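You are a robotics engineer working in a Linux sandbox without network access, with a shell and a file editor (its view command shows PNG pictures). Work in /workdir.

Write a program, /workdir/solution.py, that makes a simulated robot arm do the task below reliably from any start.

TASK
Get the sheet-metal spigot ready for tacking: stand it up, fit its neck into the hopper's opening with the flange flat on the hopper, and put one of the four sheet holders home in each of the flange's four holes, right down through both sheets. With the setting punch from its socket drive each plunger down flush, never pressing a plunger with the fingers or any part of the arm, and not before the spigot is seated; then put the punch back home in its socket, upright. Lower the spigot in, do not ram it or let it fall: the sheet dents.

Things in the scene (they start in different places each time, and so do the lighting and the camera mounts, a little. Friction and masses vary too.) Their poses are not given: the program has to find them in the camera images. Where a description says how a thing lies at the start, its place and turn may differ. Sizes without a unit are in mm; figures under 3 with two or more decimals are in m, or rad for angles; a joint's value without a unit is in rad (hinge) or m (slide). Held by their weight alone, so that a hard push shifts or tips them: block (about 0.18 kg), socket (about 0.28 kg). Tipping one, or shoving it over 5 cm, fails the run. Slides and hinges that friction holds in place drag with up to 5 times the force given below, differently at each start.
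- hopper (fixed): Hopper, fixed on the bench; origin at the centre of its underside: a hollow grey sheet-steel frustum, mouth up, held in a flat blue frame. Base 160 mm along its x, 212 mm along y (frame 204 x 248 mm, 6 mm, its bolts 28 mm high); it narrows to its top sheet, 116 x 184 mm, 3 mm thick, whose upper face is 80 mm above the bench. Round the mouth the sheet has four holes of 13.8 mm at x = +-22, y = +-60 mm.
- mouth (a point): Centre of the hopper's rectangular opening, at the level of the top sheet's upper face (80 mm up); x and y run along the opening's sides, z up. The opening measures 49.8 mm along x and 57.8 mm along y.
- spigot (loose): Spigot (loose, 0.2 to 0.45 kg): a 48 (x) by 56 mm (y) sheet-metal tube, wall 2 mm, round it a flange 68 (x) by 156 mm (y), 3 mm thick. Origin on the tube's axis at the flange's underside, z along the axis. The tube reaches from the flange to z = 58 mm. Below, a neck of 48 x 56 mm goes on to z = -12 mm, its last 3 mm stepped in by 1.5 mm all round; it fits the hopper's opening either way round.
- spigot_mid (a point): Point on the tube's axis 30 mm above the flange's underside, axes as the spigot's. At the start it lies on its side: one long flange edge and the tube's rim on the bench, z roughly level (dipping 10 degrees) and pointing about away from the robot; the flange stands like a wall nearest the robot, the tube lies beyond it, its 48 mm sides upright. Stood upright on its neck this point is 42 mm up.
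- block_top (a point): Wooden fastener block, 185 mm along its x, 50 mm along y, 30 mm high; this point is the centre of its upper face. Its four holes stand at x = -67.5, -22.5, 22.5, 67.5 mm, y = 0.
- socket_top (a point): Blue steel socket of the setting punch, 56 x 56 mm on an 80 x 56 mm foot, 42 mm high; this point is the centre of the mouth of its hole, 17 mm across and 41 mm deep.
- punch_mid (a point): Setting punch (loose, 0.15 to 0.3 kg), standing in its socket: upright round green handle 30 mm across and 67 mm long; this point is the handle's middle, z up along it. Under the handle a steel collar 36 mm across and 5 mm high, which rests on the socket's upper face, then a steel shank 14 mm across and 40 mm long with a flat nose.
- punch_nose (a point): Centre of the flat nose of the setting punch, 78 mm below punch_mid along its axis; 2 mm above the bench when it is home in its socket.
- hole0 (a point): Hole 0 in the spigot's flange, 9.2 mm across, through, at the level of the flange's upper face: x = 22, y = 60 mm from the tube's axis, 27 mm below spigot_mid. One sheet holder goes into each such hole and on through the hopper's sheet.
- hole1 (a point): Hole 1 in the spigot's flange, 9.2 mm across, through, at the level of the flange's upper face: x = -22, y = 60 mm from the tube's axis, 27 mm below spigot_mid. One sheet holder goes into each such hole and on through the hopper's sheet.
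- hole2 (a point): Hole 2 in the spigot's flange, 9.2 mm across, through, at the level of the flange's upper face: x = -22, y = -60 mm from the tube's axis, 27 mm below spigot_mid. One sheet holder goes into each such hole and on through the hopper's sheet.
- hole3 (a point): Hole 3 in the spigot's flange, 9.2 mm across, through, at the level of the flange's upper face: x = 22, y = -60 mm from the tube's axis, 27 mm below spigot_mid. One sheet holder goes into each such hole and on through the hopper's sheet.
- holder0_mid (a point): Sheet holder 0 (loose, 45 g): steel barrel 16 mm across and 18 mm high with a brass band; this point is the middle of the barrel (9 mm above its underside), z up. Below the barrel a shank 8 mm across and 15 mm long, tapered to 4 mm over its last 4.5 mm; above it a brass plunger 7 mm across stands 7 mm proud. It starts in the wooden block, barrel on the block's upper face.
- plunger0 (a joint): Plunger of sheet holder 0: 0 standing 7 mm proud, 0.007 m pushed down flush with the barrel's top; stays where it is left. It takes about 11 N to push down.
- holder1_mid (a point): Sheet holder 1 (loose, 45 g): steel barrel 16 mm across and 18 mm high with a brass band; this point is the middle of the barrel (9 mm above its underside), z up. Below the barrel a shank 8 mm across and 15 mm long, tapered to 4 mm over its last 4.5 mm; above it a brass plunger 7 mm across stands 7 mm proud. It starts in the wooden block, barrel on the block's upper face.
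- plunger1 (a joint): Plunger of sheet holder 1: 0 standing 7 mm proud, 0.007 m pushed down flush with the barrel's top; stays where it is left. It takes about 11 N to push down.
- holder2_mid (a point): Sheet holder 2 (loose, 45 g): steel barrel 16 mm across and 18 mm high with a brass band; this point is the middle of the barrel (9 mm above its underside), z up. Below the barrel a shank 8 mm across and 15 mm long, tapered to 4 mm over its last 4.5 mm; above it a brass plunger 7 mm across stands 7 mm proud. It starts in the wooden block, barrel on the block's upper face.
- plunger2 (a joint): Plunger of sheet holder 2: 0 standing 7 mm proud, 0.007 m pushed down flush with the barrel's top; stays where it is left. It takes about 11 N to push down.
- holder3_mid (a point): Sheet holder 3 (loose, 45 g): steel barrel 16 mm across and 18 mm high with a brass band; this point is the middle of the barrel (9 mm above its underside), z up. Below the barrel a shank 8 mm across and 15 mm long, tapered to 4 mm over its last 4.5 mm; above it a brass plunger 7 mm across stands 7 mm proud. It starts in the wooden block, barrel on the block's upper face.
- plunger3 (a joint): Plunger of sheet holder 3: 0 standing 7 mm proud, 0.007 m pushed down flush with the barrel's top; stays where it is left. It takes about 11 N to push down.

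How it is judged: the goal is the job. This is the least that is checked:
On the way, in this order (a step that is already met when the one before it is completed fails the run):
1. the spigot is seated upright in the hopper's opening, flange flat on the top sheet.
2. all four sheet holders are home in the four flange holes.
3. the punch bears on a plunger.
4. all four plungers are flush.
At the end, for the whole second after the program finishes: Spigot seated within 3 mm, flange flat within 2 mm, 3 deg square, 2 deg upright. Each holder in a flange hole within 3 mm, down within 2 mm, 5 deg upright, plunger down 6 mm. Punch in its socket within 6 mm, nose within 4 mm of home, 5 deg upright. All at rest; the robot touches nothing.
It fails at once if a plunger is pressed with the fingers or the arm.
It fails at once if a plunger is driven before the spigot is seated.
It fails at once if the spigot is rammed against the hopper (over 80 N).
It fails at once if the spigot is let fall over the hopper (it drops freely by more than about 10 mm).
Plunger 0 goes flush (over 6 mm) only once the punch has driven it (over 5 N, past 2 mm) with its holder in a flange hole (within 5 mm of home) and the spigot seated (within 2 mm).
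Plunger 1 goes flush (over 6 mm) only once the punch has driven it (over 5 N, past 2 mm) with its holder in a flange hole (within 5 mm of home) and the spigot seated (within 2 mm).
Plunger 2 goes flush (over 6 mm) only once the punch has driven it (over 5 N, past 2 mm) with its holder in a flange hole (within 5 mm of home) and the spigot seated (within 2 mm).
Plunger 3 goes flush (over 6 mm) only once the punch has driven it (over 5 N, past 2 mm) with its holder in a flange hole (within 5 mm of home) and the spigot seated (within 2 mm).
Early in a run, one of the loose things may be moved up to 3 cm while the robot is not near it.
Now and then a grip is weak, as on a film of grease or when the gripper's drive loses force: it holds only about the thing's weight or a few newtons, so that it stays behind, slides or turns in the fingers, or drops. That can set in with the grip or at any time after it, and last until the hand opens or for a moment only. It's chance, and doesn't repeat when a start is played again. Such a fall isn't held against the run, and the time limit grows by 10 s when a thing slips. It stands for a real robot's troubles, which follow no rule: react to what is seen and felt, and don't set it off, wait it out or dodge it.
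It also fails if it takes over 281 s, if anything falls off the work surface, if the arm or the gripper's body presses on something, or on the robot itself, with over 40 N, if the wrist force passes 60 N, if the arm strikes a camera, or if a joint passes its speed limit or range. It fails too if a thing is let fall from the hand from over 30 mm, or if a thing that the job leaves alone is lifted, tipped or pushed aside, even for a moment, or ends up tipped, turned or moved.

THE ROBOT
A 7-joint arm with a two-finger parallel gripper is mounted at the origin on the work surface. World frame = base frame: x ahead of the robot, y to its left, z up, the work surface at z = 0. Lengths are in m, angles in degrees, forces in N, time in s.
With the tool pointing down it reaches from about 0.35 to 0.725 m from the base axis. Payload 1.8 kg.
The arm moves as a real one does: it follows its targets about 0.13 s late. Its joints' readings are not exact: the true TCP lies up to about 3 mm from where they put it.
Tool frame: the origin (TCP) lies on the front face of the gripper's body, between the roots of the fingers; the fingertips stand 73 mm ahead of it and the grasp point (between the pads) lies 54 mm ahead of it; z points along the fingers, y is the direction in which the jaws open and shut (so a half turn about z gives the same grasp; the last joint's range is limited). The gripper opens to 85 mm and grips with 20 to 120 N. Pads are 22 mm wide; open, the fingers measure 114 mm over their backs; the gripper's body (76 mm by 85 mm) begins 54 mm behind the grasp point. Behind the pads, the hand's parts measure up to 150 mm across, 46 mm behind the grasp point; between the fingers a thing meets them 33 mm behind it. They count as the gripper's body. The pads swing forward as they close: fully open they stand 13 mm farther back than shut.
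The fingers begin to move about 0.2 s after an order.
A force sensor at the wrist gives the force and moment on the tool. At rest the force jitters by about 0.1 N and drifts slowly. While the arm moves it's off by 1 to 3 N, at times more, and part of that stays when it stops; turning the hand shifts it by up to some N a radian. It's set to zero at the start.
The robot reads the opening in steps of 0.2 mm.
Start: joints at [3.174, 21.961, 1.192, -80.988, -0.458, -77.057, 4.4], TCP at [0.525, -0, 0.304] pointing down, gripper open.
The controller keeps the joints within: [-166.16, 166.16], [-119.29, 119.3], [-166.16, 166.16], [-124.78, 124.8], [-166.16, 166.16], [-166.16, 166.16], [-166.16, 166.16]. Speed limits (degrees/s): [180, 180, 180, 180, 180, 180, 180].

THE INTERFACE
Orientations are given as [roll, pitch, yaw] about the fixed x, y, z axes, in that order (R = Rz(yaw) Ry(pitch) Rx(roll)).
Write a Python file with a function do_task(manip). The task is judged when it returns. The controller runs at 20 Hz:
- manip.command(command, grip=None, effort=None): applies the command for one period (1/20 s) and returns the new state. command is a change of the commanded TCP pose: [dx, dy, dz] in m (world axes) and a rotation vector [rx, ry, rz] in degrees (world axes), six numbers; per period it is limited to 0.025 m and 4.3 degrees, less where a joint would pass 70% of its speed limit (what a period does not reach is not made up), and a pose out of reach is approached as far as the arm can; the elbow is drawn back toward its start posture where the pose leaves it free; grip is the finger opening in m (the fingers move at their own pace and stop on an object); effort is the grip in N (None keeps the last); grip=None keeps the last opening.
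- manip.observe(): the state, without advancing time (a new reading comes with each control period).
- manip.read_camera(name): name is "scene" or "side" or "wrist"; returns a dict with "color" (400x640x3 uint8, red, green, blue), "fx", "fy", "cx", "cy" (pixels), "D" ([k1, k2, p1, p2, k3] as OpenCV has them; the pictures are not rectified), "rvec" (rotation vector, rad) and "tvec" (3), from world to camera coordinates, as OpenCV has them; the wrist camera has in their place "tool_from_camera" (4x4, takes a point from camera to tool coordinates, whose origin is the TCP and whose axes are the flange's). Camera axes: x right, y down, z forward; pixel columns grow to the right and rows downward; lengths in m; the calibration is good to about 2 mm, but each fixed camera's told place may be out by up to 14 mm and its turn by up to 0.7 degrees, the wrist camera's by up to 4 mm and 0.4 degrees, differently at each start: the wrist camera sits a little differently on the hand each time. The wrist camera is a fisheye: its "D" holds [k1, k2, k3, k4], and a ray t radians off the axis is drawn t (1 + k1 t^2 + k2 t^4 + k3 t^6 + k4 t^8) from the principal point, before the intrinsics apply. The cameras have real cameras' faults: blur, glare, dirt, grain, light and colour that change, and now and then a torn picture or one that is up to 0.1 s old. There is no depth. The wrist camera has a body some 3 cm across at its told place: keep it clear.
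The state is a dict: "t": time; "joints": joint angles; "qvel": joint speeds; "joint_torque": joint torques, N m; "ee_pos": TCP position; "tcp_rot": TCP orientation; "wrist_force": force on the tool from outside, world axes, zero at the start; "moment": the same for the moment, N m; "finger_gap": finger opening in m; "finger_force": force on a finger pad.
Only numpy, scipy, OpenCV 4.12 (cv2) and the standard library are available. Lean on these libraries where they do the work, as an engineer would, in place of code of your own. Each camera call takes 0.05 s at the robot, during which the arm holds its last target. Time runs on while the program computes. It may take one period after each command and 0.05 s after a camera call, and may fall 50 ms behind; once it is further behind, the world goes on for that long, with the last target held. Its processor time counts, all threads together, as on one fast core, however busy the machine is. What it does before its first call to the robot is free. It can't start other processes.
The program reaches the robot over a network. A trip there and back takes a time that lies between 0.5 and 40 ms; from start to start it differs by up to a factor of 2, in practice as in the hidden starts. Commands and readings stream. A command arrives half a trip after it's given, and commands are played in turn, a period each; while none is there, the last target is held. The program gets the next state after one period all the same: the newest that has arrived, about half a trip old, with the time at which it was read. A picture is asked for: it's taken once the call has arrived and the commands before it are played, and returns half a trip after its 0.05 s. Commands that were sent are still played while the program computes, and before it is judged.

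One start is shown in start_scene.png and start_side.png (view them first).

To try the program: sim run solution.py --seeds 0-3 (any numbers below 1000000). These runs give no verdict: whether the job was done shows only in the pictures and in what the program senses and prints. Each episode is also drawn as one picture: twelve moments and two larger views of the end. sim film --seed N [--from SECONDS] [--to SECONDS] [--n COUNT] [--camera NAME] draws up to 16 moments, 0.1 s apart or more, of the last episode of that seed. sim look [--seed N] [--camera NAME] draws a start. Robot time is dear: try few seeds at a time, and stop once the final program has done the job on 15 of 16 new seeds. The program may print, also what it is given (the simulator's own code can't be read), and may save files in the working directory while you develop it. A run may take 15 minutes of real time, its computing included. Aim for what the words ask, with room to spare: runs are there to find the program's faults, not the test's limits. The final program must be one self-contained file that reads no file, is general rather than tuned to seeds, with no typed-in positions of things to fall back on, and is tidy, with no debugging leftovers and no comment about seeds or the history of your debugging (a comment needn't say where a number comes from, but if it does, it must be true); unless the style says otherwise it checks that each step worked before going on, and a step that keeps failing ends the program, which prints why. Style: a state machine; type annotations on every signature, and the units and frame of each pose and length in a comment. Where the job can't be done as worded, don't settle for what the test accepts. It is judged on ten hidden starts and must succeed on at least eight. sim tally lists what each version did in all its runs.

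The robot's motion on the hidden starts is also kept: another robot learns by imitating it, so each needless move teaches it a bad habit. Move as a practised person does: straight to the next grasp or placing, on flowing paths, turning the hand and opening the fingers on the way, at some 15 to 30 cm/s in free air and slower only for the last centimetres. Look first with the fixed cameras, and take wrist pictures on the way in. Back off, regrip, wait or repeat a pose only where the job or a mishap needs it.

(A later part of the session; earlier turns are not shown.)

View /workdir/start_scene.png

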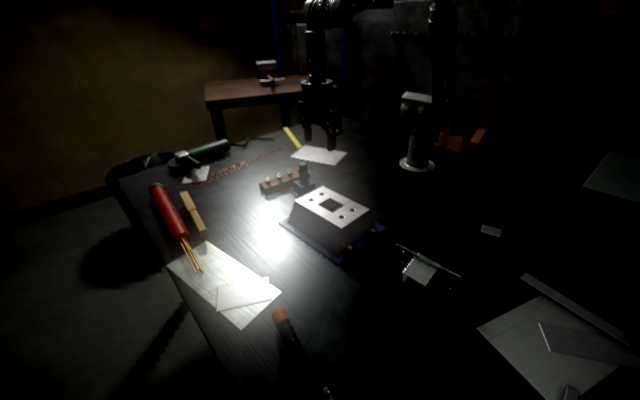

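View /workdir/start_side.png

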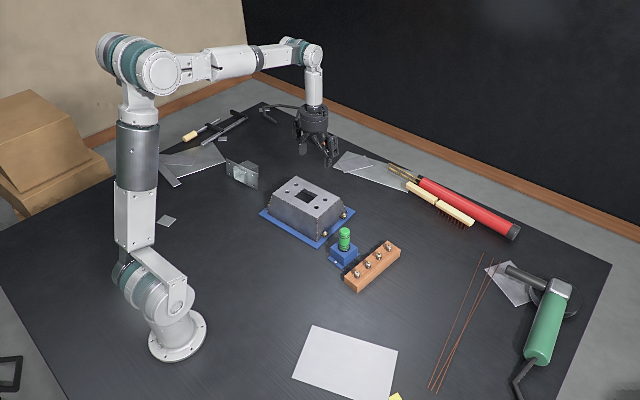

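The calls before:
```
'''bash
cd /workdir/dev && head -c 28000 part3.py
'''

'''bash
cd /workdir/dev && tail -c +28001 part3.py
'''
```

```text


# ---------------------------------------------------------------- the job

HOPPER, SPIGOT, ASSEMBLY = hopper_shape(), spigot_shape(False), spigot_shape(True)
HOLDER, STANDING_HOLDER, BRASS = holder_shape(), standing_holder_shape(), brass_shape()
PUNCH, RINGS = punch_shape(), rings_shape()
SOCKET, SOCKET_WITH_PUNCH = socket_shape(False), socket_shape(True)

MOUTH_Z, BLOCK_Z, SOCKET_Z = 80 * MM, 30 * MM, 42 * MM          # m above the bench
NECK, HOLDER_SHANK, PUNCH_SHANK = 12 * MM, 15 * MM, 40 * MM     # m: lengths that go into a hole
BARREL, PLUNGER = 18 * MM, 7 * MM                               # m: heights
FINGERTIP = 19 * MM                                             # m ahead of the grasp point
SPIGOT_DIP = np.arctan2(10, 55)                                 # rad, when it rests on flange edge and rim
# the lying spigot's pose (m) over the point of the bench below its origin, tube along x
SPIGOT_LYING = pose((0, 0, (34 * np.cos(SPIGOT_DIP) + 3 * np.sin(SPIGOT_DIP)) * MM), about_y(np.pi / 2 + SPIGOT_DIP))
HALF_TURN = pose(rotation=about_z(np.pi))
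ASKEW = freedom_of((10, 10, 6), (10, 10, 10))                   # a fallen thing may lean on something
NEAR_SPEED, LOOK_SPEED = 0.09, 0.04                             # m/s: last centimetres; as a picture is taken
PRESS_LIMIT = 56.0                                              # N at the wrist
ATTEMPTS = 4                                                    # failures of one state that end the program


@dataclass(frozen=True)
class Item:
    """A thing that the hand carries. Lengths in m; heights are along the thing's own z."""

    name: str
    shape: Shape
    marks: Shape        # what the wrist camera follows of it in the hand
    width: float        # between the fingers
    effort: float       # N
    middle: float       # height at which it is gripped when it lies on its side
    slant_grip: float   # height of the grasp point for a grip at a slant, which stands it up
    slack: Array        # how it may move in a weak grip: freedom in the grasp frame
    noticed: float      # the least slip that the camera tells from its own errors
    usual_match: float  # of its marks, when they are where they are thought to be


SPIGOT_ITEM = Item("spigot", SPIGOT, SPIGOT, 56 * MM, 90, 36 * MM, 36 * MM,
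                   freedom_of((5, 3, 5), (0.5, 8, 0.5)), 2.5 * MM, 0.55)
HOLDER_ITEM = Item("holder", HOLDER, BRASS, 16 * MM, 50, 9 * MM, 22 * MM,
                   freedom_of((0.3, 0.3, 8), (0.1, 1, 0.1)), 3 * MM, 0.42)
PUNCH_ITEM = Item("punch", PUNCH, RINGS, 30 * MM, 120, 75 * MM, 88 * MM,
                  freedom_of((0.15, 0.3, 6), (0.1, 4, 0.1)), 1.5 * MM, 0.6)


def level(frame: Array, z: float) -> Array:
    """An upright pose with the place and yaw of a world pose, at a height (m)."""
    return pose((frame[0, 3], frame[1, 3], z), about_z(heading(frame)))


def lean(frame: Array) -> float:
    """Angle (rad) between a pose's z axis and the vertical."""
    return float(np.arccos(np.clip(frame[2, 2], -1, 1)))


def azimuth(frame: Array) -> float:
    """Direction (rad) in which a world pose lies from the base."""
    return float(np.arctan2(frame[1, 3], frame[0, 3]))


def hand_of(view: View) -> Array:
    """Pose of the grasp point (m, world) when a wrist picture was taken."""
    return view.blockers[0][1]


def show(name: str, fit: Fit, ref: Array) -> None:
    print("   ", name, ((fit.frame - ref)[:3, 3] / MM).round(1), (turn_vector(fit.frame[:3, :3] @ ref[:3, :3].T) / DEG).round(1), "m%.2f n%d p%.2f" % (fit.match, fit.count, fit.paint))


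class State(Enum):
    SURVEY = auto()
    PICK_SPIGOT = auto()
    STAND_SPIGOT = auto()
    REGRASP_SPIGOT = auto()
    SEAT_SPIGOT = auto()
    PICK_HOLDER = auto()
    SET_HOLDER = auto()
    PICK_PUNCH = auto()
    DRIVE_PLUNGER = auto()
    STOW_PUNCH = auto()
    WITHDRAW = auto()
    DONE = auto()
    # only after a mishap
    FIND_SPIGOT = auto()
    FIND_HOLDER = auto()
    FIND_PUNCH = auto()
    MOVE_FALLEN = auto()
    RAISE_FALLEN = auto()


class Job:
    """The state machine. Each state is the method of the same name, which returns the next state."""

    def __init__(self, manip: Any) -> None:
        self.arm = Arm(manip)
        # world poses (m) of the frames that the shapes are drawn in
        self.hopper = self.spigot = self.block = self.socket = pose()
        self.hopper_from_afar = pose()              # as the fixed camera saw it
        self.spigot_start = pose()                  # the bench is known to be bare around it
        self.fallen = pose()                        # of the item that was lost, or where it was lost
        self.camera = "side"                        # the fixed camera in use
        self.camera_placed = False                  # whether the wrist camera's place has been corrected
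        self.item = SPIGOT_ITEM                     # what is being worked with
        self.holding = False
        self.held = pose()                          # the item's pose in the grasp frame, m
        self.seen_as = pose()                       # where the camera puts the held item, in the item's frame, m
        self.rise = 0.0                             # m to go straight up before the hand is free to leave
        self.slot = 0                               # hole of the block that the present holder comes from
        self.in_block = [0, 1, 2, 3]                # holes of the block that have their holder
        self.to_fill = [2, 3, 1, 0]                 # holes of the flange that have none yet
        self.to_drive = [3, 2, 1, 0]                # holes whose plunger stands proud
        self.punch_home = True

    def run(self) -> None:
        state, failures, mishap = State.SURVEY, Counter(), None
        while state is not State.DONE:
            print("%.1f" % self.arm.state["t"], state.name)
            try:
                if mishap is None:
                    state = getattr(self, state.name.lower())()
                else:
                    state, mishap = self.recover(state, mishap), None
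            except Mishap as error:
                print(f"{state.name}: {error}")
                mishap = error
                failures[state] += 1
                if failures[state] >= ATTEMPTS:
                    print(f"Giving up: {state.name} failed {ATTEMPTS} times, last because {error}.")
                    return
        print("Done: spigot seated, four holders set, punch home.")

    def recover(self, state: State, mishap: Mishap) -> State:
        """Gets the hand out of trouble and returns the state to go on with."""
        arm = self.arm
        if state is State.SURVEY:
            self.camera = "scene" if self.camera == "side" else "side"
            return state
        self.fallen = arm.trail[0] if isinstance(mishap, Dropped) or not self.holding else self.fallen
        if isinstance(mishap, Dropped):
            self.holding = False
            arm.brake()
        else:
            if not self.holding:
                arm.open(min(WIDE_OPEN, self.item.width + 22 * MM), self.item.width + 5 * MM)
            arm.move(shifted(arm.trail[0], 15 * MM * UP), NEAR_SPEED)
        self.rise = 0.0 if isinstance(mishap, Dropped) else 25 * MM
        if self.holding:
            return state
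        return State[f"FIND_{self.item.name.upper()}"]

    # ------------------------------------------------------------ moving

    def hole(self, index: int) -> Array:
        """World pose (m) of a hole in the flange's upper face."""
        return self.spigot @ pose(FLANGE_HOLES[index])

    def things(self) -> list[Placed]:
        """What stands on the bench, without the load."""
        things = [(HOPPER, self.hopper), (block_shape(self.in_block), self.block),
                  (SOCKET_WITH_PUNCH if self.punch_home else SOCKET, self.socket)]
        things += [(STANDING_HOLDER, self.hole(index)) for index in range(4) if index not in self.to_fill]
        return things if self.holding and self.item is SPIGOT_ITEM else things + [(SPIGOT, self.spigot)]

    def others(self, margin: float) -> Relief:
        """Relief, with a margin (m), of all things but the spigot while that is being worked with."""
        return Relief([thing for thing in self.things() if thing[0] is not self.item.shape], margin)

    def placing(self, frame: Array, height: float = 0.0) -> Array:
        """The hand's pose that holds the load a height (m) above a world pose."""
        return shifted(frame, height * UP) @ np.linalg.inv(self.held)

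    def facing(self, position: Array, yaw: float) -> Array:
        """Upright world pose (m) for a round load, turned so that the hand that holds it has a yaw (rad)."""
        return pose(position, about_z(yaw - coordinates(self.placing(pose(position)))[3]))

    def working_yaw(self) -> float:
        """Yaw (rad) of the hand at which the jaws open along the tube's side, not toward it."""
        return heading(self.hopper) - np.pi / 2

    def travel(self, goal: Array, enter: Array = UP, gap: Optional[float] = None, run_in: float = 14 * MM,
               yaw_share: float = 1.0) -> None:
        """One flowing move to a hand pose (world): up and clear, over whatever is in the way, then in against
        `enter` (unit vector, world), straight for the last `run_in` (m). The fingers go to a gap (m) on the way."""
        arm, rise = self.arm, self.rise
        clear, near = shifted(arm.goal, rise * UP), shifted(goal, run_in * enter)
        cloud = hand_cloud(max(arm.grip[0], gap or 0, arm.gap))
        if self.holding:
            cloud = np.vstack([cloud, apply(self.held, cloud_of(self.item.shape))])

        def set_fingers(distance: float) -> None:
            if gap is not None and distance >= 2 * rise:
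                arm.open(gap)

        self.rise = 0.0
        arc = arc_path(clear, near, Relief(self.things()), cloud, UP * (rise > 0), enter, yaw_share)
        lift = line_path(arm.goal, clear, 0.15)
        lift[lift[:, 2] < lift[0, 2] + 5 * MM, 6] = 0.035      # the joints break loose unevenly when they reverse
        arm.follow(lift, arc, line_path(near, goal, NEAR_SPEED), end_speed=LOOK_SPEED, midway=set_fingers)
        arm.force_limit = 25.0
        if arm.fell_behind:
            print("    FELL BEHIND")
            arm.make_up()

    def reach(self, grasp: Array, straight: float, enter: Array = UP, end_speed: float = 0.0) -> None:
        """From the looking pose to a grasp (world), coming in against `enter` for the last `straight` (m)."""
        arm, near = self.arm, shifted(grasp, straight * enter)
        curve = line_path(arm.goal, near, 0.14)
        share = np.linspace(0, 1, len(curve))
        sideways = (near - arm.goal)[:3, 3] - enter * (enter @ (near - arm.goal)[:3, 3])
        curve[:, :3] += np.outer(share * share * (3 - 2 * share) - share, sideways)
        curve[:, 6] = 0.14 / (1 + norm(sideways) / (25 * MM))
        arm.follow(curve, line_path(near, grasp, 0.12), end_speed=end_speed)

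    def clearest(self, grasps: Sequence[Array], gap: float, relief: Relief) -> Array:
        """The first of some hand poses (world) that stays clear at an opening (m), or else the clearest."""
        cloud = hand_cloud(gap)
        return grasps[int(np.argmax([min(relief.clearance(cloud, grasp), 0.0) for grasp in grasps]))]

    def upright_grasp(self, point: Array, gap: float, obstacles: Sequence[Placed]) -> Array:
        """The upright hand at a point (m, world), turned no more than it takes to clear some things at a gap (m)."""
        grasps = [hand_pose(point, self.working_yaw() + extra * DEG) for extra in (0, 15, -15, 30, -30, 45, 60, 75, 90)]
        return self.clearest(grasps, gap, Relief(obstacles, 12 * MM))

    # ------------------------------------------------------------ looking and gripping

    def sight(self, name: str, shape: Shape, guess: Array, radius: float, swing: float, least: float,
              view: Optional[View] = None, freedom: Array = ON_BENCH) -> Array:
        """World pose of a thing within a radius (m) and a swing (rad) of a guess, from the wrist camera."""
        for attempt in range(3):
            if view is None or attempt:
                view = self.arm.wrist_view()
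            if self.holding:
                view.blockers.append((self.item.shape, hand_of(view) @ self.held))
            fit = locate(view, shape, guess, radius, swing, freedom)
            show(name, fit, guess)
            if fit.merit >= least:
                return fit.frame
            self.arm.settle(1 * MM)
        raise Mishap(f"the {name} is not seen where it should be")

    def camera_error(self) -> Array:
        """What to add (m, world) to a place seen by the fixed camera."""
        return (self.hopper - self.hopper_from_afar)[:3, 3] * (1, 1, 0)

    def review_bench(self, radius: float) -> None:
        """Looks for block and socket afresh with the fixed camera, within a radius (m) of where they were."""
        view, error = self.arm.fixed_view(self.camera), self.camera_error()
        block = locate(view, block_shape(self.in_block), shifted(self.block, -error), radius, 15 * DEG, ON_BENCH_FAR)
        socket = locate(view, SOCKET_WITH_PUNCH, shifted(self.socket, -error), radius, 15 * DEG, ON_BENCH_FAR)
        show("block afar", block, shifted(self.block, -error)); show("socket afar", socket, shifted(self.socket, -error))
        if block.merit > 0.55:
            self.block = level(shifted(block.frame, error), BLOCK_Z)
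        if socket.merit > 0.75:
            self.socket = level(shifted(socket.frame, error), SOCKET_Z)

    def take(self, frame: Array) -> None:
        """Closes on the item at a world pose and notes how it sits in the hand."""
        arm, item = self.arm, self.item
        arm.close(item.width, item.effort)
        view = arm.wrist_view()
        hand = hand_of(view)
        # Closing centres the item and squares it up with the jaws.
        held = np.linalg.inv(hand) @ frame
        axis = held[:3, 2] * (1, 0, 1) / np.hypot(held[0, 2], held[2, 2])
        across = np.array([0, -1.0 if held[1, 1] < 0 or item is not SPIGOT_ITEM else 1.0, 0])
        middle = apply(held, item.middle * UP) * (1, 0, 1)
        held = pose(middle - item.middle * axis, np.c_[np.cross(across, axis), across, axis])
        fit = refine(view, item.marks, hand @ held, freedom_of((4, 4, 4 if item is SPIGOT_ITEM else 0.1), (0.3, 0.3, 0.3)),
                     (6, 3.5, 2, 1))
        show("taken", fit, hand @ held)
        offset = apply(np.linalg.inv(hand) @ fit.frame, item.middle * UP) - middle
        if fit.match > 0.35 and item is not SPIGOT_ITEM and abs(offset[0]) < 4 * MM:
            held[0, 3] += offset[0] / 2
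        elif fit.match > 0.35 and item is SPIGOT_ITEM and lean(frame) < 1 * DEG:
            held[0, 3] += offset[0]
            if not self.camera_placed:
                # The tube is midway between the fingers and stands on the bench: that places the wrist camera.
                arm.camera_shift, self.camera_placed = -offset * (0, 1, 1), True
                print("    camera", arm.camera_shift / MM)
                fit.frame = shifted(fit.frame, hand[:3, :3] @ arm.camera_shift)
        self.holding, self.held = True, held
        self.seen_as = np.linalg.inv(hand @ held) @ fit.frame if fit.match > 0.35 else pose()

    def track_load(self, view: View) -> float:
        """Checks how the load sits in the hand and takes note if it has slipped; returns by how much (m)."""
        item, hand = self.item, hand_of(view)
        expected = hand @ self.held @ self.seen_as
        fit = refine(view, item.marks, expected, item.slack, pivot=hand)
        show("load", fit, expected)
        if fit.match < 0.8 * item.usual_match or self.slip(expected, fit.frame) > item.noticed:
            # It can only have slid, mostly up or down, and turned about the jaws' axis.
            frames = [pose(rotation=turn(hand[:3, 1] * pitch)) @ shifted(expected, -hand[:3, 3])
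                      for pitch in 2 * item.slack[4] * np.arange(-4, 4.1, 0.4)]
            places = [hand[:3, 3] + x * hand[:3, 0] - z * UP for x in item.slack[0] * np.arange(-2, 2.1, 0.5)
                      for z in np.arange(-14, 32, 1.5) * MM]
            starts = search(view, item.marks, frames, np.array(places), 2 * MM, 4)
            other = best_of(refine(view, item.marks, start, item.slack, pivot=hand) for start in starts)
            show("wide", other, expected)
            fit = other if other.merit > fit.merit + 0.1 else fit
        slip = self.slip(expected, fit.frame)
        if fit.match < 0.75 * item.usual_match or slip < item.noticed:
            return 0.0
        self.held = np.linalg.inv(hand) @ fit.frame @ np.linalg.inv(self.seen_as)
        print("    SLIP", slip / MM)
        return slip

    def slip(self, before: Array, after: Array) -> float:
        """The most that the item's origin or its middle has moved (m) between two poses."""
        points = np.array([0 * UP, self.item.middle * UP])
        return float(np.linalg.norm(apply(after, points) - apply(before, points), axis=1).max())

    def release(self, gap: float, rise: float) -> None:
        """Opens to a gap (m) and lets go; the hand is free to leave after a rise (m)."""
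        self.arm.open(gap, min(self.item.width + 5 * MM, gap - 1 * MM))
        self.holding, self.rise = False, rise

    def insert(self, frame: Array, depth: float, force: float, speed: float, play: float) -> None:
        """Lowers (m/s) the load into a hole until it rests, with a force (N), at a world pose.

        Its leading end goes in by a depth (m) and finds the hole if it is off by less than the play (m).
        If it lands on the rim, it is lifted a little and tried again round about.
        """
        arm = self.arm
        tries = [(0, 0), (1, 0), (-1, 0), (0, 1), (0, -1), (1, 1), (-1, -1), (1, -1), (-1, 1), (2, 0), (-2, 0)]
        for index, (x, y) in enumerate(tries):
            home = self.placing(frame)
            home = shifted(home, about_z(coordinates(home)[3]) @ (x, y, 0) * 1.3 * play)
            above = shifted(home, (depth + (3 if index else 5) * MM) * UP)
            if index:
                arm.move(shifted(arm.goal, (above - arm.goal)[2, 3] * UP), NEAR_SPEED)
            arm.move(above, 0.06, speed)
            felt = arm.lower(home[2, 3] + depth + 1 * MM, home[2, 3] - 5 * MM, force, speed, 0.6 * play)
            print("    insert", index, felt, (arm.hand - home)[:3, 3] / MM)
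            if not felt or abs((arm.hand - home)[2, 3]) > 3 * MM:
                self.track_load(arm.wrist_view(np.inf))
            load = arm.hand @ self.held
            if load[2, 3] - frame[2, 3] < 4.5 * MM and lean(load) < 12 * DEG:
                return
        raise Mishap(f"the {self.item.name} does not go into its hole")

    def set_down(self, frame: Array) -> None:
        """Lowers the load from just above a world pose until it, or a fingertip, meets the bench."""
        height = self.placing(frame)[2, 3]
        felt = self.arm.lower(height + 4 * MM, height - 10 * MM, 3.5, 0.03, 10 * MM)
        print("    set down", felt, (self.arm.hand @ self.held)[:3, 3] / MM, self.arm.state["joints"].round())

    def bare_spot(self, frame: Array, cloud: Array) -> Array:
        """A world pose moved round the base, away from the hopper, until a cloud (m, own frame) is clear."""
        relief = Relief([(HOPPER, self.hopper)], 20 * MM)
        for moved in yawed(frame, np.arange(0, 30) * DEG * np.sign(azimuth(self.spigot_start) - azimuth(self.hopper))):
            if relief.clearance(cloud, moved) > -1 * MM:
                break
        return moved

    # ------------------------------------------------------------ the states of an untroubled run

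    def survey(self) -> State:
        """Finds everything with a fixed camera and ties that camera to the arm by way of the hopper."""
        view = self.arm.fixed_view(self.camera)
        hopper = find_by_colour(view, HOPPER, MOUTH_Z, np.pi, 14 * MM)
        block = find_by_colour(view, block_shape(self.in_block), BLOCK_Z, np.pi, 12 * MM)
        socket = find_by_colour(view, SOCKET_WITH_PUNCH, SOCKET_Z, np.pi / 2, 10 * MM)
        places = within_reach(0, 6 * MM)
        for fit, radius in ((hopper, 0.16), (block, 0.11), (socket, 0.09)):
            places = places[np.linalg.norm(places[:, :2] - fit.frame[:2, 3], axis=1) > radius]
        starts = search(view, SPIGOT, yawed(SPIGOT_LYING, np.arange(-60, 71, 8) * DEG), places, 6 * MM, 6)
        spigot = best_of(refine(view, SPIGOT, start, ON_BENCH_FAR, blurs=(1.5, 1.0)) for start in starts)
        for name, fit, least in (("hopper", hopper, 0.65), ("block", block, 0.5), ("socket", socket, 0.7),
                                 ("spigot", spigot, 0.55)):
            show(name + " first", fit, pose())
            if fit.merit < least:
                raise Mishap(f"the {name} is not seen by the {self.camera} camera")
        self.hopper = self.hopper_from_afar = level(hopper.frame, MOUTH_Z)
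        close = locate(self.arm.wrist_view(), HOPPER, hopper.frame, 35 * MM, 3 * DEG)
        show("hopper start", close, self.hopper)
        if close.match > 0.6:
            self.hopper = level(close.frame, MOUTH_Z)
        self.block = level(shifted(block.frame, self.camera_error()), BLOCK_Z)
        self.socket = level(shifted(socket.frame, self.camera_error()), SOCKET_Z)
        self.spigot = self.spigot_start = shifted(spigot.frame, self.camera_error())
        return State.PICK_SPIGOT

    def slant_grasp(self, height: float, enter: Array) -> Array:
        """Grasp (world) on the lying spigot's tube, or a height (m) before it along `enter`.

        The hand leans over the rim as far as the arm's reach allows, since it has to turn the other way next.
        """
        point = apply(self.spigot, (-7 * MM, 0, SPIGOT_ITEM.slant_grip)) + height * enter
        most = np.clip(lean(self.spigot) - 70 * DEG, 0, 31 * DEG)
        hands = [hand_pose(point, heading(self.spigot), pitch) for pitch in np.linspace(most, 0, 16)]
        return next((hand for hand in hands if stretch(hand) < STRETCHED), hands[-1])

    def pick_spigot(self) -> State:
        """Takes the lying spigot by its tube."""
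        enter = about_z(heading(self.spigot)) @ about_y(10 * DEG) @ UP
        self.travel(self.slant_grasp(85 * MM, enter), enter, WIDE_OPEN)
        flat = abs(lean(self.spigot) - lean(SPIGOT_LYING)) < 4 * DEG
        seen = self.sight("spigot lying", SPIGOT, self.spigot, 45 * MM, 12 * DEG, 0.36, self.arm.wrist_view(0.03),
                          ON_BENCH if flat else ASKEW)
        self.spigot = level(seen, 0) @ SPIGOT_LYING if flat else seen
        self.reach(self.slant_grasp(0, enter), 35 * MM, enter)
        self.take(self.spigot)
        self.rise = 5 * MM
        return State.STAND_SPIGOT

    def stand_spigot(self) -> State:
        """Stands the spigot on its neck where it lay.

        That leaves the hand nearly level, which the arm cannot do at the hopper. Pointing the hand across the
        arm keeps the wrist out of its singular posture.
        """
        arm = self.arm
        upright = pose((*arm.goal[:2, 3], NECK), about_z(azimuth(arm.goal) - 85 * DEG))
        upright = self.bare_spot(upright, ring_of(110, 160, -12, 12) * MM)

        def stand() -> Array:
            """As upright as the hand can hold it over the bench; the last few degrees it rocks by itself."""
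            short = max(0.0, wrap(np.arctan2(self.held[0, 2], -self.held[2, 2]) - 77 * DEG))
            return shifted(upright, 22 * MM * np.sin(short) * UP) @ pose(rotation=about_y(short))

        self.travel(self.placing(stand(), 12 * MM), run_in=10 * MM, yaw_share=0.7)
        for _ in range(2):
            if self.track_load(arm.wrist_view(np.inf)) < 4 * MM:
                break
            self.rise = 10 * MM
            self.travel(self.placing(stand(), 12 * MM))
        self.set_down(shifted(arm.goal @ self.held, -12 * MM * UP))
        self.spigot = level(arm.hand @ self.held, NECK)
        self.release(WIDE_OPEN, 0.0)
        # The open hand swings upright round the tube.
        path = line_path(arm.goal, self.top_grasp(), CRUISE)
        outward = -from_coordinates(path[len(path) // 2, :6])[:3, 2]
        path[:, :3] += np.outer(np.sin(np.linspace(0, np.pi, len(path))), 12 * MM * outward)
        path[-4:, 6] = 0.15
        arm.follow(path)
        return State.REGRASP_SPIGOT

    def top_grasp(self) -> Array:
        """Grasp (world) on the standing spigot's tube, along its axis."""
        return self.spigot @ pose(36 * MM * UP, DOWN)

    def regrasp_spigot(self) -> State:
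        """Grips the standing spigot from above."""
        on_bench = self.spigot[2, 3] < NECK + 4 * MM and lean(self.spigot) < 4 * DEG
        seen = self.sight("spigot standing", SPIGOT, self.spigot, 12 * MM, 6 * DEG, 0.4, self.arm.wrist_view(0.03),
                          ON_BENCH if on_bench else ASKEW)
        self.spigot = level(seen, NECK) if on_bench else seen
        if norm((self.top_grasp() - self.arm.goal)[:3, 3]) > 6 * MM:
            self.reach(self.top_grasp(), 0.0, self.spigot[:3, 2])
        self.arm.settle(3 * MM)
        self.take(self.spigot)
        self.rise = 10 * MM if on_bench else 20 * MM
        return State.SEAT_SPIGOT

    def seat_spigot(self) -> State:
        """Carries the upright spigot to the hopper and lowers its neck into the mouth."""
        arm = self.arm
        self.travel(self.placing(self.hopper, 45 * MM))
        view = arm.wrist_view(0.03)
        self.track_load(view)
        self.hopper = level(self.sight("hopper", HOPPER, self.hopper, 30 * MM, 3 * DEG, 0.55, view), MOUTH_Z)
        self.reach(self.placing(self.hopper, 23 * MM), 8 * MM, end_speed=0.015)
        view = arm.wrist_view(0.008)
        self.track_load(view)
        self.hopper = level(self.sight("hopper", HOPPER, self.hopper, 4 * MM, 0, 0.55, view), MOUTH_Z)
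        self.insert(self.hopper, NECK, 7, 0.02, 0.9 * MM)
        self.spigot = level(arm.hand @ self.held, MOUTH_Z)
        self.release(0.076, 35 * MM)
        return self.check_seated()

    def check_seated(self) -> State:
        """Makes sure that the released spigot sits flat in the mouth."""
        seen = self.sight("spigot seated", SPIGOT, self.spigot, 4 * MM, 0, 0.33, freedom=freedom_of((3, 3, 6), (3, 3, 1)))
        if abs(seen[2, 3] - MOUTH_Z) > 4.5 * MM or lean(seen) > 3.5 * DEG:
            raise Mishap("the spigot does not sit flat on the hopper")
        self.review_bench(45 * MM)
        return State.PICK_HOLDER

    def pick_holder(self) -> State:
        """Takes the next holder from the block by its barrel."""
        self.item, self.slot, gap = HOLDER_ITEM, self.in_block[0], 32 * MM
        offset = pose(BLOCK_HOLES[self.slot])
        grip = (FINGERTIP + 4 * MM) * UP
        grasp = self.upright_grasp(apply(self.block @ offset, grip), gap,
                                   [(HOPPER, self.hopper), (SOCKET_WITH_PUNCH, self.socket)])
        self.travel(backed(grasp, 50 * MM), gap=gap)
        self.block = level(self.sight("block", block_shape(self.in_block), self.block, 45 * MM, 12 * DEG, 0.45), BLOCK_Z)
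        self.reach(pose(apply(self.block @ offset, grip), grasp[:3, :3]), 25 * MM)
        self.arm.settle(1.5 * MM)
        self.in_block.remove(self.slot)
        self.take(self.block @ offset)
        self.rise = HOLDER_SHANK - 2 * MM
        return State.SET_HOLDER

    def set_holder(self) -> State:
        """Puts the holder home in the next hole of the flange."""
        arm, index, yaw = self.arm, self.to_fill[0], self.working_yaw()
        if -self.held[2, 2] < np.cos(20 * DEG):     # held at a slant: the hand has to lean away from the tube
            index = max(self.to_fill, key=FLANGE_HOLES[:, 1].item)
            yaw += 0 if FLANGE_HOLES[index, 1] > 0 else np.pi
        self.travel(self.placing(self.facing(self.hole(index)[:3, 3], yaw), 34 * MM), yaw_share=0.8)
        view = arm.wrist_view()
        sel
```

```text
f.track_load(view)
        both = self.sight("flange", ASSEMBLY, self.spigot, 7 * MM, 0, 0.3, view)
        alone = refine(view, SPIGOT, both, freedom_of((0.7, 0.7, 0.3), (0.1, 0.1, 0.2)), (2, 1))
        show("alone", alone, both)
        self.spigot = level(alone.frame, MOUTH_Z)
        self.insert(self.facing(self.hole(index)[:3, 3], yaw), HOLDER_SHANK, 6, 0.03, 2 * MM)
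        self.release(30 * MM, 24 * MM)
        if not self.holder_home(arm.wrist_view(), index):
            raise Mishap("the holder is not home in its hole")
        return self.holder_done(index)

    def holder_home(self, view: View, index: int) -> bool:
        """Whether a picture shows a holder right down in a hole of the flange."""
        hole = self.hole(index)
        fit = refine(view, BRASS, hole, freedom_of((1.5, 1.5, 3), (0.1, 0.1, 0.1)), blurs=(3.5, 2, 1))
        show("home", fit, hole)
        return fit.merit > 0.4 and norm((fit.frame - hole)[:2, 3]) < 3 * MM and fit.frame[2, 3] < hole[2, 3] + 4 * MM

    def holder_done(self, index: int) -> State:
        self.to_fill.remove(index)
        return State.PICK_HOLDER if self.to_fill else State.PICK_PUNCH

    def pick_punch(self) -> State:
        """Takes the punch by the upper part of its handle."""
        self.item, gap, grip = PUNCH_ITEM, 52 * MM, 46 * MM * UP
        grasp = self.upright_grasp(apply(self.socket, grip), gap, [(HOPPER, self.hopper), (SPIGOT, self.spigot)])
        self.travel(backed(grasp, 72 * MM), gap=gap)
        self.socket = level(self.sight("punch", SOCKET_WITH_PUNCH, self.socket, 45 * MM, 12 * DEG, 0.6), SOCKET_Z)
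        self.reach(pose(apply(self.socket, grip), grasp[:3, :3]), 46 * MM)
        self.arm.settle(1.2 * MM)
        self.take(shifted(self.socket, -PUNCH_SHANK * UP))
        self.punch_home, self.rise = False, PUNCH_SHANK
        return State.DRIVE_PLUNGER

    def drive_plunger(self) -> State:
        """Drives the next plunger flush. If the punch slips in the hand, it is put back and gripped afresh."""
        arm, index = self.arm, self.to_drive[0]
        barrel = self.facing(apply(self.hole(index), BARREL * UP), self.working_yaw())
        self.travel(self.placing(barrel, PLUNGER + 7 * MM), run_in=6 * MM)
        if self.track_load(arm.wrist_view(np.inf)) > 3.5 * MM:
            return State.STOW_PUNCH
        arm.force_limit = PRESS_LIMIT + 1.5
        flush = self.press(self.placing(barrel)[2, 3])
        self.rise = (arm.hand - arm.goal)[2, 3] + 3 * MM
        if not flush:
            if self.track_load(arm.wrist_view(np.inf)) > 2 * MM:
                return State.STOW_PUNCH
            raise Mishap("the plunger did not go flush")
        self.to_drive.remove(index)
        return State.DRIVE_PLUNGER if self.to_drive else State.STOW_PUNCH

    def press(self, flush: float) -> bool:
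        """Pushes down until the nose stops on the barrel, expected at a height (m) of the grasp point.

        A plunger slides under a steady force; the barrel shows as a stop with the force rising beyond that.
        """
        arm = self.arm
        arm.settle(2.5 * MM)
        rest, trace, stalled = arm.force, [], 0
        while stalled < 12:
            height = arm.hand[2, 3] - flush
            if height > PLUNGER + 3 * MM and norm(arm.force - rest) < 2:
                rest += 0.4 * (arm.force - rest)
            felt = arm.force - rest
            if felt[2] > 3:
                trace.append((height, felt[2]))
            stroke = trace[0][0] - height if trace else 0.0
            if height < -4 * MM or stroke > PLUNGER + 2.5 * MM:
                print("    press fail", " ".join("%.1f:%.0f" % (z / MM, f) for z, f in trace))
                return False
            sliding = [force for z, force in trace if height + 0.8 * MM < z < height + 2.5 * MM]
            if height < 3 * MM and sliding and felt[2] > max(sliding) + 7:
                break
            at_limit = norm(arm.force) > PRESS_LIMIT - 2
            stalled = stalled + 1 if at_limit else 0
            speed = 0.0 if at_limit else float(np.interp(norm(arm.force), (25, 48), (0.022, 0.005)))
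            arm.step(shifted(arm.goal, (*(0.05 * MM * beyond(felt[:2], 1.5)), -speed * PERIOD)))
        print("    pressed %.1f stroke %.1f slide %.0f" % (height / MM, stroke / MM, max(sliding + [0])), felt)
        return stroke > PLUNGER - 0.8 * MM or height < 1.5 * MM

    def stow_punch(self) -> State:
        """Puts the punch back into its socket."""
        arm = self.arm

        def home() -> Array:
            return self.facing(apply(self.socket, -PUNCH_SHANK * UP), yaw)

        yaw = coordinates(self.upright_grasp(apply(self.socket, 46 * MM * UP), 52 * MM,
                                             [(HOPPER, self.hopper), (SPIGOT, self.spigot)]))[3]
        self.travel(self.placing(home(), PUNCH_SHANK + 24 * MM), yaw_share=0.8)
        view = arm.wrist_view(0.01)
        self.track_load(view)
        self.socket = level(self.sight("socket", SOCKET, self.socket, 10 * MM, 3 * DEG, 0.4, view), SOCKET_Z)
        self.insert(home(), PUNCH_SHANK, 5, 0.045, 1.4 * MM)
        self.release(52 * MM, 48 * MM)
        home_now = self.sight("punch home", RINGS, home(), 3 * MM, 0, 0.3, freedom=freedom_of((2, 2, 2), (0.3, 0.3, 0.1)))
        if home_now[2, 3] > home()[2, 3] + 8 * MM:
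            raise Mishap("the punch is not home in its socket")
        self.punch_home = True
        return State.PICK_PUNCH if self.to_drive else State.WITHDRAW

    def withdraw(self) -> State:
        """Lifts the open hand clear of the punch."""
        self.arm.move(shifted(self.arm.goal, (self.rise + 20 * MM) * UP))
        self.arm.settle(3 * MM)
        return State.DONE

    # ------------------------------------------------------------ the states after a mishap

    def overviews(self) -> Iterator[View]:
        """Wrist pictures from well above the place where the item was lost, then from round about it."""
        lost = self.fallen[:2, 3]
        yaw = azimuth(self.fallen) if self.item is SPIGOT_ITEM else self.working_yaw()
        for x, y in ((-0.03, 0), (0.1, 0), (-0.17, 0), (-0.03, 0.16), (-0.03, -0.16)):
            place = lost + (about_z(yaw) @ (x, y, 0))[:2]
            place *= np.clip(norm(place), 0.38, 0.69) / norm(place)
            self.travel(hand_pose((*place, 0.21), yaw), gap=WIDE_OPEN, run_in=2 * MM)
            self.arm.settle(3 * MM)
            yield self.arm.wrist_view()

    def resting_places(self, view: View, step: float) -> Array:
        """A grid (m, world, a step in m apart) over the surfaces in view that a thing can lie on."""
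        places = disc(hand_of(view)[:3, 3] * (1, 1, 0), 0.3, step)
        supports = [(HOPPER, self.hopper)] + ([] if self.item is SPIGOT_ITEM else [(block_shape([]), self.block)])
        places[:, 2] = Relief(supports, 0.0).below(places)
        return places[view.shows(places + 10 * MM * UP)]

    def find_spigot(self) -> State:
        """Finds the lost spigot, standing, lying or leaning, and takes up the job from there."""
        half, whole = np.arange(0, 180, 10) * DEG, np.arange(0, 360, 10) * DEG
        frames = (yawed(SPIGOT_LYING, whole) + yawed(pose(NECK * UP), half) + yawed(pose(), [heading(self.hopper)])
                  + yawed(pose(26 * MM * UP, about_y(50 * DEG)), whole)
                  + yawed(pose(18 * MM * UP, turn((14 * DEG, 0, 0))), whole))
        self.spigot = pose(self.fallen[:3, 3] * (1, 1, 0))
        for view in self.overviews():
            starts = search(view, SPIGOT, frames, self.resting_places(view, 6 * MM), 6 * MM, 10)
            fit = best_of(refine(view, SPIGOT, start, 2 * ASKEW, blurs=(6, 6, 3.5, 2, 1)) for start in starts)
            show("found spigot", fit, pose())
            if fit.match > 0.45:
                break
        else:
            raise Mishap("the spigot is nowhere to be seen")
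        self.spigot = self.fallen = fit.frame
        if lean(self.spigot) < 35 * DEG:
            if abs(wrap(heading(self.spigot) - azimuth(self.spigot) + 20 * DEG)) > np.pi / 2:
                self.spigot = self.spigot @ HALF_TURN
            if norm((self.spigot - self.hopper)[:3, 3]) < 3.5 * MM and lean(self.spigot) < 2 * DEG:
                self.spigot = level(self.spigot, MOUTH_Z)
                if abs(wrap(heading(self.spigot) - heading(self.hopper))) > np.pi / 2:
                    self.spigot = self.spigot @ HALF_TURN
                return self.check_seated()
            self.travel(backed(self.top_grasp(), 55 * MM), self.spigot[:3, 2], WIDE_OPEN)
            return State.REGRASP_SPIGOT
        if abs(self.spigot[2, 1]) > np.sin(25 * DEG) or lean(self.spigot) > 125 * DEG:
            raise Mishap("the spigot lies in a way that the hand cannot stand it up from")
        if self.spigot[2, 0] > 0:
            self.spigot = self.fallen = self.spigot @ HALF_TURN
        grasp = self.slant_grasp(0, UP)
        easy = (abs(wrap(heading(self.spigot) - azimuth(self.spigot) + 30 * DEG)) < 55 * DEG and self.spigot[1, 3] > 0.15
                and self.others(8 * MM).clearance(hand_cloud(WIDE_OPEN), grasp) > 0)
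        return State.PICK_SPIGOT if easy else State.MOVE_FALLEN

    def find_lying(self, view: View, least: float) -> bool:
        """Looks for the round item lying on its side, with at least some merit, and notes its pose."""
        item = self.item
        lying = pose(item.width / 2 * UP, about_y(np.pi / 2)) @ pose(-item.middle * UP)
        places = self.resting_places(view, 3 * MM)
        colour = cv2.dilate(view.colour(item.shape.paint[0][0]).astype(np.float32), np.ones((25, 25), np.uint8))
        places = places[gather(view, colour, item.width / 2 * UP[None], places)[:, 0] > 0.4]
        for _, frame in self.things():
            if _ is STANDING_HOLDER:
                places = places[np.linalg.norm(places[:, :2] - frame[:2, 3], axis=1) > 14 * MM]
        if len(places) == 0:
            return False
        starts = search(view, item.shape, yawed(lying, np.arange(0, 360, 12) * DEG), places, 3 * MM, 8)
        fit = best_of(refine(view, item.shape, start, freedom_of((5, 5, 2), (3, 3, 10)), blurs=(3.5, 2, 1)) for start in starts)
        show("found lying", fit, pose())
        if fit.merit < least or fit.paint < 0.35:
            return False
        self.fallen = fit.frame
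        return True

    def find_holder(self) -> State:
        """Finds the lost holder: still in the block, in a hole of the flange after all, or lying somewhere."""
        if self.slot in self.in_block:
            self.review_bench(60 * MM)
            return State.PICK_HOLDER
        for view in self.overviews():
            slot = self.block @ pose(BLOCK_HOLES[self.slot])
            fit = refine(view, STANDING_HOLDER, slot, freedom_of((3, 3, 2), (0.1, 0.1, 0.1)), blurs=(3.5, 2, 1))
            show("in block", fit, slot)
            if fit.match > 0.3 and fit.paint > -0.5:
                self.in_block.insert(0, self.slot)
                return State.PICK_HOLDER
            for index in self.to_fill:
                if self.holder_home(view, index):
                    return self.holder_done(index)
            if self.find_lying(view, 0.5):
                return State.MOVE_FALLEN
        raise Mishap("the holder is nowhere to be seen")

    def find_punch(self) -> State:
        """Finds the lost punch: in its socket or lying somewhere."""
        if self.punch_home:
            self.review_bench(60 * MM)
            return State.PICK_PUNCH
        for view in self.overviews():
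            fit = locate(view, SOCKET_WITH_PUNCH, self.socket, 10 * MM, 3 * DEG)
            show("in socket", fit, self.socket)
            if fit.match > 0.4 and fit.paint > 1.0:
                self.punch_home = True
                return State.PICK_PUNCH if self.to_drive else State.WITHDRAW
            if self.find_lying(view, 0.5):
                return State.MOVE_FALLEN
        raise Mishap("the punch is nowhere to be seen")

    def take_fallen(self, grasp_at: Callable[[Array], Array], gap: float) -> None:
        """Takes the fallen item with the grasp (world) that suits its pose, opening the fingers to a gap (m)."""
        arm, item = self.arm, self.item
        self.travel(shifted(grasp_at(self.fallen), (item.width + 30 * MM) * UP), gap=gap)
        self.fallen = self.sight("fallen " + item.name, item.shape, self.fallen, 15 * MM, 12 * DEG, 0.36,
                                 freedom=ASKEW if item is SPIGOT_ITEM else freedom_of((10, 10, 1), (2, 2, 10)))
        grasp = grasp_at(self.fallen)
        if item is SPIGOT_ITEM:
            self.reach(grasp, 45 * MM)
        else:
            # The fingertips feel for the surface, then close just above it.
            self.reach(shifted(grasp, 10 * MM * UP), item.width / 2, end_speed=0.02)
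            touched = arm.lower(grasp[2, 3] + 4 * MM, grasp[2, 3] - 5 * MM, 3, 0.02, 1.5 * MM)
            print("    touched", touched, (arm.hand - grasp)[:3, 3] / MM)
            if touched:
                arm.move(shifted(arm.goal, ((arm.hand - arm.goal)[2, 3] + 1.5 * MM + pad_setback(gap)) * UP), NEAR_SPEED)
                for _ in range(5):
                    arm.step(arm.goal)
        self.take(self.fallen)
        self.rise = 10 * MM

    def move_fallen(self) -> State:
        """Takes the lying item straight from above and lays it where there is room to stand it up."""
        arm, item = self.arm, self.item
        gap = WIDE_OPEN if item is SPIGOT_ITEM else item.width + 18 * MM

        def grasp_at(frame: Array) -> Array:
            point = apply(frame, item.middle * UP) + max(5 * MM, FINGERTIP + 1.5 * MM - item.width / 2) * UP
            yaw = np.arctan2(frame[1, 2], frame[0, 2])
            yaw = azimuth(frame) - 30 * DEG + wrap(yaw - azimuth(frame) + 30 * DEG, np.pi)
            grasps = [hand_pose(point, option) for option in (yaw, yaw + np.pi)
                      if abs(wrap(option - azimuth(frame))) < 150 * DEG]
            return self.clearest(grasps, gap, self.others(3 * MM))

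        if not self.holding:
            self.take_fallen(grasp_at, gap)
        lying = SPIGOT_LYING if item is SPIGOT_ITEM else pose(item.width / 2 * UP, about_y(np.pi / 2))
        spot = pose(rotation=about_z(azimuth(self.spigot_start))) @ pose((0.47 - item.middle, 0, 0), about_z(-30 * DEG))
        spot = self.bare_spot(spot, (ring_of(300, 160, 0, 12) + (110, 0, 0)) * MM) @ lying
        if self.placing(spot)[2, 2] > 0:    # a round thing has no upper side: turn it so that the hand is above
            spot = spot @ HALF_TURN
        self.travel(self.placing(spot, 12 * MM))
        self.track_load(arm.wrist_view(np.inf))
        self.set_down(spot)
        self.fallen = pose((*(arm.hand @ self.held)[:2, 3], spot[2, 3]), about_z(wrap(np.arctan2(spot[1, 2], spot[0, 2]))) @ lying[:3, :3])
        self.release(gap, item.width)
        if item is SPIGOT_ITEM:
            self.spigot = self.fallen
            return State.PICK_SPIGOT
        return State.RAISE_FALLEN

    def raise_fallen(self) -> State:
        """Takes the round item at a slant over its top end, so that it hangs upright at the opposite slant."""
        item = self.item

        def grasp_at(frame: Array) -> Array:
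            point = apply(frame, item.slant_grip * UP)
            point[2] = (FINGERTIP + 11 * MM) * np.sqrt(0.5) + 1.5 * MM      # the pad's lower corner clears the bench
            return hand_pose(point, np.arctan2(frame[1, 2], frame[0, 2]), 45 * DEG)

        self.take_fallen(grasp_at, item.width + 18 * MM)
        self.rise = 25 * MM
        return State.SET_HOLDER if item is HOLDER_ITEM else State.STOW_PUNCH


def do_task(manip: Any) -> None:
    Job(manip).run()
```

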